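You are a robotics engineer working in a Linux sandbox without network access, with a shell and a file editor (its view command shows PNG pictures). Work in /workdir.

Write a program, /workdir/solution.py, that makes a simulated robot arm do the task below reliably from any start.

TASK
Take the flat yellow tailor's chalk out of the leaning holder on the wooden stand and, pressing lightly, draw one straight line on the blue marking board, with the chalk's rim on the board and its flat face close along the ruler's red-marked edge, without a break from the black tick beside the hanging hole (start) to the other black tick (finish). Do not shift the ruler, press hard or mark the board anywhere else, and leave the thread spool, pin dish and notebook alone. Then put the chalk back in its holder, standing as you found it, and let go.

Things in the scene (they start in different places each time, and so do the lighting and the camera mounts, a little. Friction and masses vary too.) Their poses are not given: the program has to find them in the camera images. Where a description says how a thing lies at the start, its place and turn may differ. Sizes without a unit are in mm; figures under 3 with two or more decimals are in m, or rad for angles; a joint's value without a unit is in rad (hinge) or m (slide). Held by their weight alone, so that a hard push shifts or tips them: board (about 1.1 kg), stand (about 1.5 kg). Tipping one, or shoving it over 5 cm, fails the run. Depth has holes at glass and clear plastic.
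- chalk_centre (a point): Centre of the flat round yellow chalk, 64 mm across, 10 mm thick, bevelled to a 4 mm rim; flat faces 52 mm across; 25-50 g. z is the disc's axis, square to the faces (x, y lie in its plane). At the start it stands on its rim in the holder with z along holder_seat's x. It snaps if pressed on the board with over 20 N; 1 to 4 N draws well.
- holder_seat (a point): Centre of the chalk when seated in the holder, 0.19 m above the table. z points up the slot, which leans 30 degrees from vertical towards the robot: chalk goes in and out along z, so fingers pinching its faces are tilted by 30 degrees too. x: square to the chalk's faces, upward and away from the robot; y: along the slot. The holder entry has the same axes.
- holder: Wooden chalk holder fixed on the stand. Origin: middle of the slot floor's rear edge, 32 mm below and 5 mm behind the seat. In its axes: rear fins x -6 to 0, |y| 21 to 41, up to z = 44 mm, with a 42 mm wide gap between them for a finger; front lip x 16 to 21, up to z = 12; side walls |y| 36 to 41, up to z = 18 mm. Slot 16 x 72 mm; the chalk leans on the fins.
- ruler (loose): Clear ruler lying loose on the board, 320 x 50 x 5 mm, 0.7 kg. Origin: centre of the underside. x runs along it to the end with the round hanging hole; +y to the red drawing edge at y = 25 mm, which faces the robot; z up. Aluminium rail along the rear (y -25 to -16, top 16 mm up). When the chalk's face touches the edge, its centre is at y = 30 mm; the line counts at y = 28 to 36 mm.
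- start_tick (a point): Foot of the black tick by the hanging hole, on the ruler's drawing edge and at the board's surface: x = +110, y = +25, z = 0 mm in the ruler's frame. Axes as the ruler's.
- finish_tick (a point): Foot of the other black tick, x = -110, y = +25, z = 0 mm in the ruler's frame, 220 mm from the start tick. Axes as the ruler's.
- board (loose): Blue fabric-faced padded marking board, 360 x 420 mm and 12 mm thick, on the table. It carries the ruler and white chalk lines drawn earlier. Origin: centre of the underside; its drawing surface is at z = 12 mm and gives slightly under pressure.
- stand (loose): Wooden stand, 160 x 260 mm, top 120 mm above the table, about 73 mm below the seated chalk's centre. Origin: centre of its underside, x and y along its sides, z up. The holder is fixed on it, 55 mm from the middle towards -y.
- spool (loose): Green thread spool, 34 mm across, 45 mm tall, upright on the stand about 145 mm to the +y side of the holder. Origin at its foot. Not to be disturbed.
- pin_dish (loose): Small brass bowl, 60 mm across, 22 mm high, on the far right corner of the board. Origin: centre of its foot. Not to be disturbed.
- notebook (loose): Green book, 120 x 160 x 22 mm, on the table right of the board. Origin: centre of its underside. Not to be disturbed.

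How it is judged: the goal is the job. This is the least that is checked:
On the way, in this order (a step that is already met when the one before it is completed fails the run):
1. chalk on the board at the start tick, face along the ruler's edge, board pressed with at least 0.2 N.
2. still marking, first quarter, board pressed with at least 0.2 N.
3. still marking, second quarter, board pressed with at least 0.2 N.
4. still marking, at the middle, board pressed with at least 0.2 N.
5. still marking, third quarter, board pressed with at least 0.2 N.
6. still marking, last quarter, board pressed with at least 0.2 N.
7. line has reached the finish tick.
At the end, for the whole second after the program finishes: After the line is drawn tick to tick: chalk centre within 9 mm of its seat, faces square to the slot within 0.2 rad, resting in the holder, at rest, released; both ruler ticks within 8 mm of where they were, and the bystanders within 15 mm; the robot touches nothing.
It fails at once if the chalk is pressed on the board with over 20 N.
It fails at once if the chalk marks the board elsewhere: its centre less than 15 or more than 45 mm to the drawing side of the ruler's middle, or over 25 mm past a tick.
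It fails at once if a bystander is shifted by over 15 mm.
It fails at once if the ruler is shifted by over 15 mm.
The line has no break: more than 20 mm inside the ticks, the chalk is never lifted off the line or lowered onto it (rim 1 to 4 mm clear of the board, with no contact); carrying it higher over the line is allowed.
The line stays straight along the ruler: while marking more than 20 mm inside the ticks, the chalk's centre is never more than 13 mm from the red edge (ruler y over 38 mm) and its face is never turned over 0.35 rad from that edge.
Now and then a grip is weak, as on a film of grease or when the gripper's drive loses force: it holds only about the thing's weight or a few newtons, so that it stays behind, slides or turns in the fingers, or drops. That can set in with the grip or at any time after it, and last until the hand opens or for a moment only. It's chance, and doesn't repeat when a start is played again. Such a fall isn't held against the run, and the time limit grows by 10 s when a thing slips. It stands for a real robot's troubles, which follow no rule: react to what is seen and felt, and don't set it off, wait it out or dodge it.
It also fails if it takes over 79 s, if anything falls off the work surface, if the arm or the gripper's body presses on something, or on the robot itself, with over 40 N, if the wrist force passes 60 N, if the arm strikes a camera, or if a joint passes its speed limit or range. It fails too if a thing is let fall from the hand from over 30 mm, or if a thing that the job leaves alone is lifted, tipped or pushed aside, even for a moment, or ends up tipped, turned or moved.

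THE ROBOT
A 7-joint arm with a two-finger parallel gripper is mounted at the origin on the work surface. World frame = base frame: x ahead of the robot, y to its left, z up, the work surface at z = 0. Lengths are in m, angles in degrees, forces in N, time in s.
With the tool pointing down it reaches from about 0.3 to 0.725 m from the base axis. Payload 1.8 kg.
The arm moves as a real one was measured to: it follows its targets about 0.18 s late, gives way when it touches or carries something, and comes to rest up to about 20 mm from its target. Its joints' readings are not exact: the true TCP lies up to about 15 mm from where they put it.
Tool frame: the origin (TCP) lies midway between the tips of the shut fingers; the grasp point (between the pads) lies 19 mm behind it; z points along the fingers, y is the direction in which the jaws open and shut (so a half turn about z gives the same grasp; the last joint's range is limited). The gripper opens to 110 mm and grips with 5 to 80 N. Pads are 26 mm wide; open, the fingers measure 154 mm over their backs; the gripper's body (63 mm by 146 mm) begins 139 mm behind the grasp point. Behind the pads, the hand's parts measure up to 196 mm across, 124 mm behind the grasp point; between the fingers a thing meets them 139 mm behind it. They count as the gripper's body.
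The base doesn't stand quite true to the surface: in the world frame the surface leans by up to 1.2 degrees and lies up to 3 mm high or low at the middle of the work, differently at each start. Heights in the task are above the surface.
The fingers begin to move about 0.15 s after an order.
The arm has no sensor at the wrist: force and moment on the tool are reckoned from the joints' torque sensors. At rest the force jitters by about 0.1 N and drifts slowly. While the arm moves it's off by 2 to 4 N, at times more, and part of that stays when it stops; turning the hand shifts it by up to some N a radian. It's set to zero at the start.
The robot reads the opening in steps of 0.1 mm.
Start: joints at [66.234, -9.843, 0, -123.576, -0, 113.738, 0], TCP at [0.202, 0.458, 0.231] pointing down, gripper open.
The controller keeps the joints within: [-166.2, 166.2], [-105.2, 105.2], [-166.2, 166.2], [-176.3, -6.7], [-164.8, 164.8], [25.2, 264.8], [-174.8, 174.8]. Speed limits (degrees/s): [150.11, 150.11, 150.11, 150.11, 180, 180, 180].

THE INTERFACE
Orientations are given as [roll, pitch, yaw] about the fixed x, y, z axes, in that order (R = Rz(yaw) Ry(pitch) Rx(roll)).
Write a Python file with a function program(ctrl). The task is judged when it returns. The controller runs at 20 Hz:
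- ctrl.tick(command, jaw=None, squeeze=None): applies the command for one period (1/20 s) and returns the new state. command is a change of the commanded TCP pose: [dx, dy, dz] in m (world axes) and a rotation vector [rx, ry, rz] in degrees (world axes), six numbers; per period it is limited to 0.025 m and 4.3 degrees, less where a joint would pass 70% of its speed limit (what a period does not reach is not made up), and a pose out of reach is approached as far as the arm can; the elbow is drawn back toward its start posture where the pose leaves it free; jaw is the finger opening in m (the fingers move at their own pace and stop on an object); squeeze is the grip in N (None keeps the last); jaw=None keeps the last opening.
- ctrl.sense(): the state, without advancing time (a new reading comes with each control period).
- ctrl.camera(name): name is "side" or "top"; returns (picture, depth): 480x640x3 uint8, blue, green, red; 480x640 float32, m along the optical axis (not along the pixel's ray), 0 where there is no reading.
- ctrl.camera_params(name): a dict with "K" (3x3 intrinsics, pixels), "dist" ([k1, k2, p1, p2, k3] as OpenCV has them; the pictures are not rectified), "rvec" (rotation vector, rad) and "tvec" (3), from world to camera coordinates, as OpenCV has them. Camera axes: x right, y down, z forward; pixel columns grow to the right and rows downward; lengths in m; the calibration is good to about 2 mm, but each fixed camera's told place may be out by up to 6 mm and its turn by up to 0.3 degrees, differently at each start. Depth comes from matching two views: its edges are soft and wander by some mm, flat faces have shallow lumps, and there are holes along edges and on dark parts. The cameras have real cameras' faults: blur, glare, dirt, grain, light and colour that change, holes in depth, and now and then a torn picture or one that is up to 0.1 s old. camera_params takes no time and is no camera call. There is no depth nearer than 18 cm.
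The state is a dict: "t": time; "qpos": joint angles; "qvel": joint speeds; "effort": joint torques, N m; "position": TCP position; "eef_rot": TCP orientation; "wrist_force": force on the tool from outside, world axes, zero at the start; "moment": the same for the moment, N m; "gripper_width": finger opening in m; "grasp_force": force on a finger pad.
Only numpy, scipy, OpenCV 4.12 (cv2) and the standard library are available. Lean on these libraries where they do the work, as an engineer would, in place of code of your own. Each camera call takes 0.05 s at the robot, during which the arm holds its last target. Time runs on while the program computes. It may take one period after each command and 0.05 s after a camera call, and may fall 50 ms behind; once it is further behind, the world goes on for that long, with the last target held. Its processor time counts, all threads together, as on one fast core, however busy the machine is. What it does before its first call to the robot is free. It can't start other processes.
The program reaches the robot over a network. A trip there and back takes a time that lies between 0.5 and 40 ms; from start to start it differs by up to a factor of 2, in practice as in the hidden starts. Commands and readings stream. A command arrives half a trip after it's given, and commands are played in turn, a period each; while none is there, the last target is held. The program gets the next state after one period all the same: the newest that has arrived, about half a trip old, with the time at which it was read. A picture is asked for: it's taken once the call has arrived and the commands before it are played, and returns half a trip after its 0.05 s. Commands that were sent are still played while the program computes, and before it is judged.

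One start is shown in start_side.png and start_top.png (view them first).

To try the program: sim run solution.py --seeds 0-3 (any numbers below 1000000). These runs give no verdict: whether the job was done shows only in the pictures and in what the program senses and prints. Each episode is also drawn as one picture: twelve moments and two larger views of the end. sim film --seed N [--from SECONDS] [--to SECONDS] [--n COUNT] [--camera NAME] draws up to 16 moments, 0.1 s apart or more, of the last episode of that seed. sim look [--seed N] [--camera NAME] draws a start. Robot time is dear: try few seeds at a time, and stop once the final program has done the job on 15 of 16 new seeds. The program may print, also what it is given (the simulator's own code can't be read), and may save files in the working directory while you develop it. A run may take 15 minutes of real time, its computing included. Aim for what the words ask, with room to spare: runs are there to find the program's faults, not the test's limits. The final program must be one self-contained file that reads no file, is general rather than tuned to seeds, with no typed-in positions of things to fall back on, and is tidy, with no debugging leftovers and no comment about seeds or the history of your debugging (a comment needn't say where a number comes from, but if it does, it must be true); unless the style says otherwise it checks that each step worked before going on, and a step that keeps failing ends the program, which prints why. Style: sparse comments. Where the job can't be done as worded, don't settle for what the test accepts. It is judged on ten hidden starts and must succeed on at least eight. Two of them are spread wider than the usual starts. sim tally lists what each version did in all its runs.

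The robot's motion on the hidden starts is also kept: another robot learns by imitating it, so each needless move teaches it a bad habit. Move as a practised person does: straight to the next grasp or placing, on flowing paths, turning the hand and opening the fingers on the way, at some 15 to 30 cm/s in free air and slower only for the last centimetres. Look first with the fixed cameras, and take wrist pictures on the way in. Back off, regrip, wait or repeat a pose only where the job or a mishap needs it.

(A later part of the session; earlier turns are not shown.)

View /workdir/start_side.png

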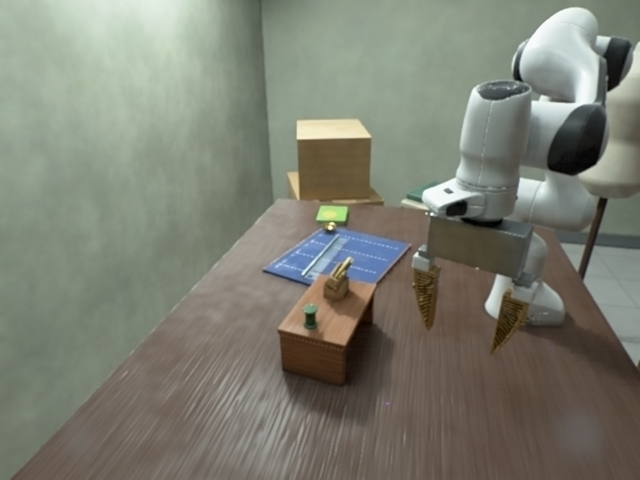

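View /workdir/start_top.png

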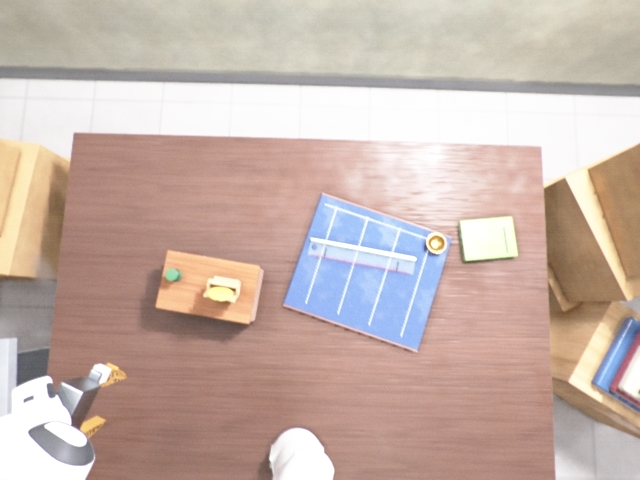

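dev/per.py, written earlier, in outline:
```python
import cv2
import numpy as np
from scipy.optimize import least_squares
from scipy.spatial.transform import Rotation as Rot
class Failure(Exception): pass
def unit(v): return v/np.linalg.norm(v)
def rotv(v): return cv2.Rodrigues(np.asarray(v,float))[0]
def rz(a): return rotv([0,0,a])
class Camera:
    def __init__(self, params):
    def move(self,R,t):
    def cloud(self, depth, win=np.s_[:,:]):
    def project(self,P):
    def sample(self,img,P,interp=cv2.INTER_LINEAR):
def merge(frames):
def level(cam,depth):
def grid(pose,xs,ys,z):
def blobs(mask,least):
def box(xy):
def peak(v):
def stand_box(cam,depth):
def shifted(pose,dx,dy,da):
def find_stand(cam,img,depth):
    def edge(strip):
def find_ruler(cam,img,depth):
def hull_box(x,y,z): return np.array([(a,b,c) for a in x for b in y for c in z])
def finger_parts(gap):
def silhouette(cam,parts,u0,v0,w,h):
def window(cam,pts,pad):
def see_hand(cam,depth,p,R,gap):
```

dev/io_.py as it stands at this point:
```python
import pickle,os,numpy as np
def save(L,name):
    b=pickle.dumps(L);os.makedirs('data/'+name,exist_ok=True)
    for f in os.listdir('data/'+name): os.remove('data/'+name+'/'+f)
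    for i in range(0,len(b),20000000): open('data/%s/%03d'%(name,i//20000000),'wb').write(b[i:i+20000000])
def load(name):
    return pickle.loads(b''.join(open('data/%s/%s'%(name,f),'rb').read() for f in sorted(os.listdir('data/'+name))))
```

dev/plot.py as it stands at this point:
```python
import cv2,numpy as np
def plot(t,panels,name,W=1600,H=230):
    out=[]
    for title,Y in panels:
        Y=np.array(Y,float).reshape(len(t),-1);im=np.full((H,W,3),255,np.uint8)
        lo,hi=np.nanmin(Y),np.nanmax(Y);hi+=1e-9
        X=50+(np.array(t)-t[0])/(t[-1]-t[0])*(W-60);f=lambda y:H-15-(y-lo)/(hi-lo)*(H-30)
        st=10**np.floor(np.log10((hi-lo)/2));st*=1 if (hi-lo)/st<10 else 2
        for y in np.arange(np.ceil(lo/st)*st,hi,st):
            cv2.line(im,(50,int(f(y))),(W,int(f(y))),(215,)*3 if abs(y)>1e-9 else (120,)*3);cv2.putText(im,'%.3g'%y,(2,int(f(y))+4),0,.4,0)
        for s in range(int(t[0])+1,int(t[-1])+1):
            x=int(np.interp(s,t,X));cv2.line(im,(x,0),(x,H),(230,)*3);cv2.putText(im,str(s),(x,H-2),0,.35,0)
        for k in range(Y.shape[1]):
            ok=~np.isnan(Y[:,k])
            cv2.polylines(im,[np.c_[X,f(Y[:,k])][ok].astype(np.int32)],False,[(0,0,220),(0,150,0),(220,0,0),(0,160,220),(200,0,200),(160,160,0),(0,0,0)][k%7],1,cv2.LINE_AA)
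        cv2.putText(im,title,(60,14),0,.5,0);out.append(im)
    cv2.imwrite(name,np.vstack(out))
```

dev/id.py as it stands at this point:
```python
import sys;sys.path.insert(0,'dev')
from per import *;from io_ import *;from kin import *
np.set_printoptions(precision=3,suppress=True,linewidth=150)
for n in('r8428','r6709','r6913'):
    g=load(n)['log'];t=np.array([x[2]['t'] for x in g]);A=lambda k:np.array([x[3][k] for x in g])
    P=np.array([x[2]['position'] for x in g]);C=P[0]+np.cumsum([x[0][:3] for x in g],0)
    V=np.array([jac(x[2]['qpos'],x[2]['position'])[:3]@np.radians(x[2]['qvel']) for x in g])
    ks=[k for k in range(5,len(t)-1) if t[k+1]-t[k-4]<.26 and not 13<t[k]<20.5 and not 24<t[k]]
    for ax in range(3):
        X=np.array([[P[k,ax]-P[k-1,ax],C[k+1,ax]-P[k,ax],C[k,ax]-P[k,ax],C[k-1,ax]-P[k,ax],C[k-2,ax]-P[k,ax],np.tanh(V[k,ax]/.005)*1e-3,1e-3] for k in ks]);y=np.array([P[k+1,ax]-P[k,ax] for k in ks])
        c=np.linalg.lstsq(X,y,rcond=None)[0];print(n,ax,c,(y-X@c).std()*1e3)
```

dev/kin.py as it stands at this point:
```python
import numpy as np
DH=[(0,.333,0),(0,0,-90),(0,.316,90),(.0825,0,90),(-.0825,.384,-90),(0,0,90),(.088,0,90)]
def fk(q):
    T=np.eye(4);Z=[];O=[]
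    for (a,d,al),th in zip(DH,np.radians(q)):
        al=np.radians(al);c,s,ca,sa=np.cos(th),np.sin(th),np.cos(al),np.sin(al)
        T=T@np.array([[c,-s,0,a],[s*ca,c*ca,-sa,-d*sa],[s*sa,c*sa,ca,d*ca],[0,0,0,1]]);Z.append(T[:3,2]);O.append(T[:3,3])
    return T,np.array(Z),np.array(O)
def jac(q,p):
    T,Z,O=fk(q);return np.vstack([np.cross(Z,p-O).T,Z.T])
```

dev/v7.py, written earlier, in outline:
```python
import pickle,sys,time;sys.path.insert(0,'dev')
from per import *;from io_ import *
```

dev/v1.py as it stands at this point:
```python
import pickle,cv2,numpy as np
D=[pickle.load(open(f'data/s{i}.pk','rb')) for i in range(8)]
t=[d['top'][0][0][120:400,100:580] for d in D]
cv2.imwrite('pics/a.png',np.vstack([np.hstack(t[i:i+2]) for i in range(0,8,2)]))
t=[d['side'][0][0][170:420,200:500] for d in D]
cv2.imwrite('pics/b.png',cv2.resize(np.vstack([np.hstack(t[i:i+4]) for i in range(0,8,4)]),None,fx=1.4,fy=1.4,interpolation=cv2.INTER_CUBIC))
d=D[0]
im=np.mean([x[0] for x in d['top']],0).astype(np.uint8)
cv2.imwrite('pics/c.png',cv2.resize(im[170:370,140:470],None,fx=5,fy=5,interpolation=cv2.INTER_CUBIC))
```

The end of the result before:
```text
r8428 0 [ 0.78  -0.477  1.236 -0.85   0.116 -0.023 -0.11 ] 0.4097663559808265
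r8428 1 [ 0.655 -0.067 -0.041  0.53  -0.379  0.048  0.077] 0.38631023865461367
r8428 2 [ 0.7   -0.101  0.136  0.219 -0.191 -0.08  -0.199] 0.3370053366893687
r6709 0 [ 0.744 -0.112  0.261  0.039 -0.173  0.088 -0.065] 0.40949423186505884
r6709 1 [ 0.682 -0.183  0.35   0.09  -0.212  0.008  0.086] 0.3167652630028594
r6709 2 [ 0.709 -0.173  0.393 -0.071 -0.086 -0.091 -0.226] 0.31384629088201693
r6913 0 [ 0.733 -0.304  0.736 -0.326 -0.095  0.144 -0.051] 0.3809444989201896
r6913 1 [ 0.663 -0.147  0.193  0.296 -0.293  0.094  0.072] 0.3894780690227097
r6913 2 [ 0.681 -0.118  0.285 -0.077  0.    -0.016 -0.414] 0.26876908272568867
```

```bash
cd /workdir; cat > dev/id.py <<'E'
import sys;sys.path.insert(0,'dev')
from per import *;from io_ import *;from plot import *
np.set_printoptions(precision=3,suppress=True,linewidth=150)
def sim(t,C,x0,p):
    w,z,d,f,g=p.reshape(5,-1);h=.005;T=np.arange(t[0],t[-1],h)
    tt=np.c_[t-.0499,t].ravel();CC=np.stack([np.vstack([C[:1],C[:-1]]),C],1).reshape(-1,3);tt=np.maximum.accumulate(tt)
    U=np.array([np.interp(T-d[a],tt,CC[:,a]) for a in range(3)]).T
    x=x0.copy();v=np.zeros(3);X=[]
    for u in U:
        v=v+h*(w*w*(u+g*1e-3-x)-2*z*w*v);v=np.sign(v)*np.maximum(abs(v)-h*w*w*f*1e-3,0);x=x+h*v;X.append(x)
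    X=np.array(X);return np.array([np.interp(t,T,X[:,a]) for a in range(3)]).T
for n in('r8428','r6913','e1_539'):
    g=load(n)['log'];g=g[:260];t=np.array([x[2]['t'] for x in g])
    P=np.array([x[2]['position'] for x in g]);C=P[0]+np.cumsum([x[0][:3] for x in g],0) if n[0]=='r' else np.array([x[0] for x in g])
    r=least_squares(lambda p:(sim(t,C,P[0],p)-P).ravel()*1e3,np.repeat([14,.7,.03,3,0],3),loss='soft_l1',diff_step=1e-3,max_nfev=25,x_scale=np.repeat([1,.1,.01,1,1],3))
    print(n,r.x.reshape(5,3),r.fun.std())
    if n=='r8428':plot(t,[('c-p',(C-P)*1e3),('res',r.fun.reshape(-1,3))],'pics/a.png',H=350)
E
python3 dev/id.py
```

```text
r8428 [[ 9.819 11.789  7.925]
 [ 0.366  0.635  0.525]
 [ 0.07   0.101  0.068]
 [ 4.356  0.979  1.741]
 [-4.328  2.807 -3.148]] 3.1542143818708093
r6913 [[23.737  8.778  7.75 ]
 [ 1.266  0.466  0.543]
 [ 0.085  0.073  0.055]
 [ 9.711  2.488  2.142]
 [ 0.576  2.819 -4.154]] 3.222271856725028
e1_539 [[12.605 11.623 11.493]
 [ 0.777  0.806  0.896]
 [ 0.05   0.069  0.06 ]
 [ 0.586 -0.829  1.983]
 [-3.151  1.021 -5.808]] 2.839528378229484
```

```bash
cd /workdir; cat > dev/id2.py <<'E'
import sys;sys.path.insert(0,'dev')
from per import *;from io_ import *;from plot import *;from kin import *
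np.set_printoptions(precision=3,suppress=True,linewidth=150)
q0=np.array([66.234,-9.843,0,-123.576,0,113.738,0])
def tcp(q):
    T,_,_=fk(q);return T[:3,3]+T[:3,2]*.3483,T[:3,:3]
g=load('e1_539')['log'];t=np.array([x[2]['t'] for x in g]);Q=np.array([x[2]['qpos'] for x in g]);V=np.array([x[2]['qvel'] for x in g])
Ro=tcp(Q[0])[1].T@Rot.from_euler('xyz',g[0][2]['eef_rot'],degrees=True).as_matrix();print(Ro)
def emu(k):
    q=q0.copy();o=[]
    for p,R,s in g:
        for it in range(3):
            x,Rq=tcp(q);J=jac(q,x);Ji=np.linalg.pinv(J)
            dq=np.degrees(Ji@np.r_[p-x,Rot.from_matrix(R@(Rq@Ro).T).as_rotvec()])
            if it==0:dq+=(np.eye(7)-Ji@J)@(q0-q)*k
            q=q+dq
        o.append(q)
    return np.array(o)
best=min((np.abs(emu(k)-Q-V*.2).mean(),k) for k in(.005,.01,.015,.02,.025,.03,.04,.05,.07,.1));print(best)
C=emu(best[1])
plot(t,[('j%d'%(i+1),np.c_[np.clip(C[:,i]-Q[:,i]-.18*V[:,i],-2,2),np.clip(V[:,i],-.8,.8)]) for i in range(7)],'pics/a.png',H=190)
E
python3 dev/id2.py
```

View /workdir/pics/a.png

```text
[[ 1.  0. -0.]
 [-0.  1. -0.]
 [ 0.  0.  1.]]
(np.float64(9.396030451143053), 0.1)
```

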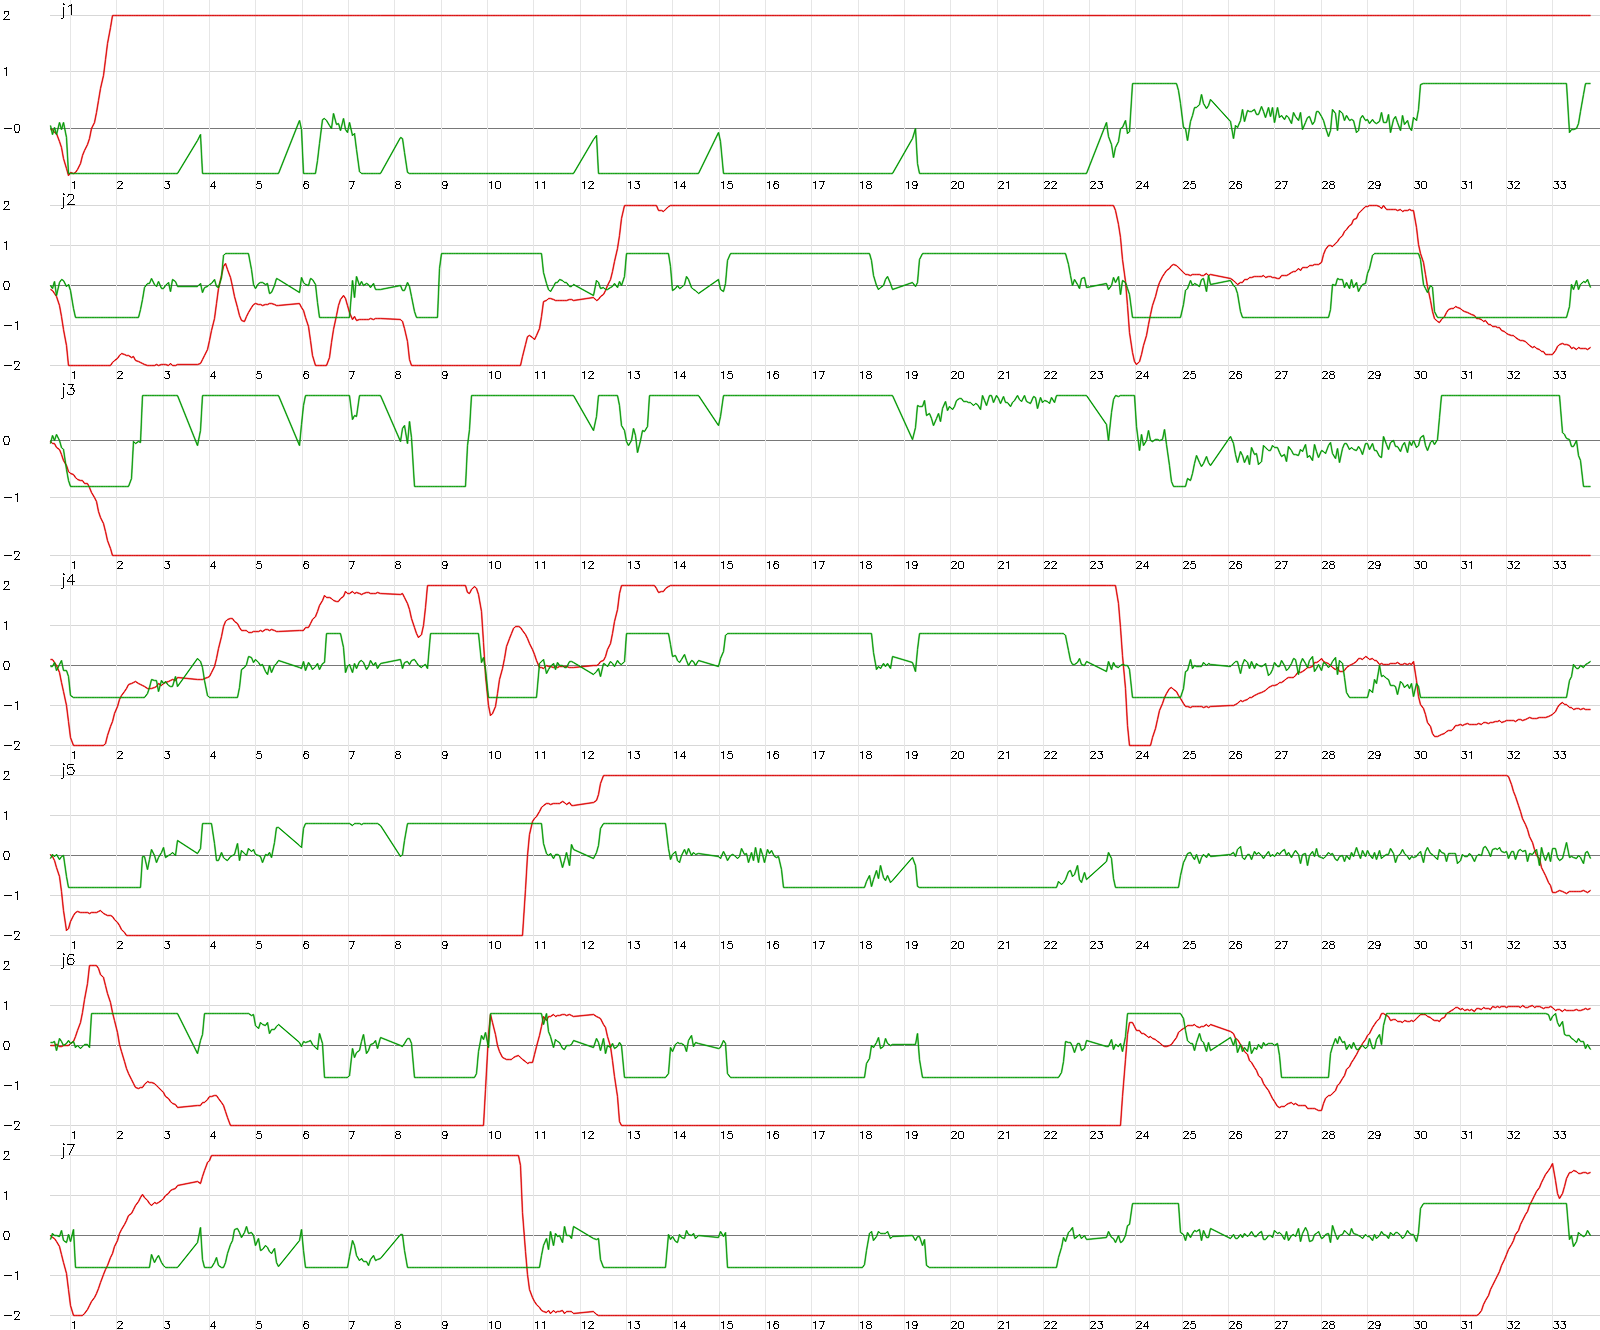

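```bash
cd /workdir; cat >> dev/per.py <<'E'

_a=np.linspace(0,2*np.pi,24,endpoint=False)
DISC=np.vstack([np.c_[r*np.cos(_a),np.full(24,y),r*np.sin(_a)] for y,r in((-.005,.026),(.005,.026),(-.002,.032),(.002,.032))])
MODE=0
def yellow(img):
    img=img.astype(np.float32)
    if MODE==0: return (img[...,1]-img[...,0])/(img[...,1]+img[...,0]+10)
    if MODE==1: return (img[...,1]-img[...,0])/300
    return (img[...,1]-img[...,0])/np.sqrt(img[...,1]+img[...,0]+10)/17
def see_chalk(cam,frame,empty,c,p,R,gap,search):
    img,depth=frame
    u,v,w,h=window(cam,c[None],22);win=np.s_[v:v+h,u:u+w]
    seen,back=yellow(img[win]),yellow(empty[win])
    high=(cam.cloud(depth,win)[...,2]>c[2]+.1)&(depth[win]>0)
    free=cv2.dilate(high.astype(np.uint8),np.ones((7,7)))==0
    blur=lambda a:cv2.GaussianBlur(a,(0,0),.9)
    def masks(c,p):
        disc=silhouette(cam,[DISC@R.T+c],u,v,w,h)
        f=[q@R.T+p for q in finger_parts(gap)[:2]]
        if (cam.C-c)@R[:,1]>0: f.reverse()
        near,far=[silhouette(cam,[q],u,v,w,h) for q in f]
        disc*=1-near
        return blur(disc),blur(np.minimum(near+far*(1-disc),1))
    to_world=lambda duv:np.r_[np.linalg.solve(J,duv),0]
    J=np.array([cam.project(c+e*1e-3)-cam.project(c) for e in np.eye(3)[:2]]).T*1e3
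    disc,fing=masks(c,p)
    if search:
        n=8;use=cv2.dilate(disc,np.ones((9,9)))>.3
        t=(disc+.8*fing)[n:-n,n:-n]
        cost=cv2.matchTemplate(seen,t,cv2.TM_CCOEFF_NORMED,mask=use[n:-n,n:-n].astype(np.float32))
        j,i=np.unravel_index(np.nan_to_num(cost).argmax(),cost.shape);d=to_world([i-n,j-n]);c,p=c+d,p+d
    across=unit(R[:,1]*[1,1,0]);along=np.cross(across,[0,0,1]);a,b=J@along[:2],J@across[:2]
    slope=lambda m,d:-(np.gradient(m,axis=1)*d[0]+np.gradient(m,axis=0)*d[1])
    for it in range(5):
        disc,fing=masks(c,p);rest=1-disc-fing
        use=free&(cv2.dilate(disc,np.ones((9,9)))>.3)
        if (disc*use).sum()<8: return None
        A=np.stack([disc,fing,rest,rest*back],-1)[use]
        k=np.linalg.lstsq(A,seen[use],rcond=None)[0];bg=k[2]+k[3]*back
        Jm=np.stack([(k[0]-bg)*slope(disc,a),(k[1]-bg)*slope(fing,a),(k[0]-bg)*slope(disc,b)+(k[1]-bg)*slope(fing,b)],-1)[use]
        M=np.c_[A,Jm];x=np.linalg.solve(M.T@M+np.diag([1e-3]*4+[20,100,20]),M.T@seen[use])
        d=np.clip(x[4:],-.004,.004)
        c=c+along*d[0]+across*d[2];p=p+along*d[1]+across*d[2]
    return c,p,k[0]-bg[use].mean(),(seen[use]-A@k).std(),(disc*use).sum()
E
cat > dev/v8.py <<'E'
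import sys,time;sys.path.insert(0,'dev')
import per
from per import *;from io_ import *;from v7 import draw
np.set_printoptions(precision=1,suppress=True,linewidth=170)
rows=[]
for n in sys.argv[1:]:
    L=load(n);cam=Camera(L['top_p']);img,dep=merge([p[1] for p in L['pics'][:4]]);Rt,tt=level(cam,dep);rp=find_ruler(cam,img,dep)[0];Rr=rz(rp[2])
    bias=[x[3]['bias'] for x in L['log'] if x[2]['t']<7][-1];r=[]
    for nm,f,s in L['pics'][7:]:
        if nm!='top' or s['position'][2]>.06:continue
        raw=Rt@s['position']+tt;R=Rt@Rot.from_euler('xyz',s['eef_rot'],degrees=True).as_matrix();p=raw+bias;c=p-.011*R[:,2];o=[]
        if c[2]>.06 :continue
        dz=.044-c[2];c[2]+=dz;p[2]+=dz
        for per.MODE in(1,2,0):
            t0=time.process_time();q=see_chalk(cam,f,img,c,p,R,s['gripper_width'],True);t0=time.process_time()-t0
            if q: o.append((q[0]-c)@Rr[:,1]*1e3)
        if not q: print('none');continue
        print(n,round(s['t'],1),'dz',round(dz*1e3,1),((q[0]-[*rp[:2],0])@Rr*1e3)[:2],'lat',np.array(o),'along',np.array([(q[0]-c)@Rr[:,0],(q[1]-p)@Rr[:,0]])*1e3,'%.2f %.3f %d %.3f'%(*q[2:],t0))
        r.append(draw(cam,f[0].astype(np.float32),[DISC@R.T+q[0]]+[x@R.T+q[1] for x in finger_parts(s['gripper_width'])[:2]],c,19,8))
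    rows.append(np.hstack([r[i] for i in np.linspace(0,len(r)-1,6).astype(int)]))
cv2.imwrite('pics/a.png',np.vstack(rows))
L=load('e1_539');cam=Camera(L['side_p']);s=L['log'][0][2];R=Rot.from_euler('xyz',s['eef_rot'],degrees=True).as_matrix();d=merge(L['side'])[1]
Q=(cam.cloud(d)[d>0]-s['position'])@R;Q=Q[(abs(Q[:,1])<.15)&(abs(Q[:,0])<.2)]
for z in np.arange(-.1,-.46,-.02): q=Q[abs(Q[:,2]-z)<.01];print(round(z,2),np.percentile(q[:,0],99.5).round(3),end=' | ')
E
python3 dev/v8.py r8428 r6709 r6913
```

View /workdir/pics/a.png

```text
r8428 13.9 dz 6.5 [121.   33.6] lat [-0.6 -0.7 -0.7] along [3.3 6.1] 0.23 0.020 61 0.008
r8428 14.5 dz 6.6 [85.9 31.3] lat [0.6 0.5 0.5] along [ 4.3 11.1] 0.23 0.019 63 0.005
r8428 15.1 dz 6.6 [61.6 32.2] lat [0.6 0.5 0.5] along [5.9 9.7] 0.23 0.021 57 0.004
r8428 15.7 dz 6.6 [39.  32.8] lat [-0.4 -0.5 -0.6] along [6.1 8.9] 0.26 0.022 57 0.007
r8428 16.3 dz 6.5 [ 7.4 35.3] lat [-0.4 -0.5 -0.6] along [6.1 8.3] 0.22 0.023 52 0.006
r8428 16.9 dz 6.3 [-26.9  32.5] lat [-0.4 -0.3 -0.3] along [6.3 8.4] 0.26 0.025 50 0.004
r8428 17.5 dz 6.0 [-57.4  33.8] lat [-0.4 -0.5 -0.4] along [ 6.4 10.2] 0.26 0.027 47 0.004
r8428 18.1 dz 5.8 [-84.   31.2] lat [-1.7 -1.8 -1.8] along [ 7.5 11.5] 0.26 0.023 48 0.004
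r8428 18.7 dz 5.6 [-111.1   32.2] lat [-1.2 -1.  -1. ] along [ 2.7 10.6] 0.23 0.018 45 0.004
r6709 14.5 dz 2.8 [122.5  36.2] lat [2.  1.7 1.4] along [8.9 9. ] 0.25 0.030 53 0.004
r6709 15.0 dz 2.8 [92.7 32.9] lat [0.6 0.4 0.3] along [12.4 14.5] 0.25 0.020 55 0.004
r6709 15.7 dz 2.8 [71.3 36. ] lat [1.8 1.6 1.5] along [15.9 15.8] 0.25 0.023 50 0.004
r6709 16.2 dz 2.7 [44.3 36.5] lat [0.3 0.1 0.1] along [13.  13.8] 0.25 0.025 48 0.004
r6709 16.9 dz 2.6 [ 6.8 34.7] lat [0.3 0.2 0.1] along [11.4 12.1] 0.26 0.021 45 0.004
r6709 17.4 dz 2.5 [-25.7  34.7] lat [0.6 0.5 0.5] along [13.7 11.8] 0.25 0.022 36 0.004
r6709 18.0 dz 2.4 [-49.4  35.3] lat [0.7 0.7 0.7] along [16.6  7.8] 0.26 0.023 21 0.004
r6709 18.6 dz 2.3 [-74.7  34.8] lat [-1.1 -1.1 -0.7] along [13.2 11.7] 0.21 0.015 11 0.004
r6709 19.2 dz 2.1 [-107.5   35.1] lat [-0.1 -0.   0.1] along [9.5 2.9] 0.22 0.017 15 0.004
r6913 15.0 dz 1.2 [125.8  33.7] lat [2.7 2.9 3.1] along [6.1 9.9] 0.28 0.044 58 0.004
r6913 15.6 dz 2.2 [95.1 29.3] lat [1.1 1.4 1.8] along [11.1 13.9] 0.25 0.042 56 0.004
r6913 16.2 dz 2.1 [67.2 34.9] lat [3.9 4.1 4.3] along [ 8.7 16.3] 0.26 0.030 61 0.004
r6913 16.8 dz 2.1 [45.3 36. ] lat [2.5 2.7 3. ] along [ 9.3 11.8] 0.27 0.045 53 0.004
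r6913 17.4 dz 2.0 [ 7.2 34.6] lat [2.7 3.  3.3] along [ 7.5 10.9] 0.29 0.035 51 0.004
r6913 18.0 dz 2.0 [-28.5  33.7] lat [1.8 2.2 2.5] along [ 8.2 14.1] 0.26 0.033 50 0.004
r6913 18.6 dz 1.8 [-48.8  34. ] lat [2.2 2.4 2.6] along [13.5 12.7] 0.29 0.039 39 0.004
r6913 19.2 dz 1.7 [-75.7  34.1] lat [2.3 2.4 2.4] along [8.  4.4] 0.27 0.028 33 0.004
r6913 19.8 dz 1.6 [-107.8   33.5] lat [1.7 1.5 1.3] along [5.6 0. ] 0.26 0.024 27 0.004
-0.1 0.009 | -0.12 0.012 | -0.14 0.017 | -0.16 0.021 | -0.18 0.023 | -0.2 0.022 | -0.22 0.033 | -0.24 0.077 | -0.26 0.078 | -0.28 0.055 | -0.3 0.04 | -0.32 0.042 | -0.34 0.043 | -0.36 0.042 | -0.38 0.041 | -0.4 0.038 | -0.42 0.024 | 
Traceback (most recent call last):
  File "/workdir/dev/v8.py", line 24, in <module>
    for z in np.arange(-.1,-.46,-.02): q=Q[abs(Q[:,2]-z)<.01];print(round(z,2),np.percentile(q[:,0],99.5).round(3),end=' | ')
                                                                               ~~~~~~~~~~~~~^^^^^^^^^^^^^
IndexError: index -1 is out of bounds for axis 0 with size 0
```

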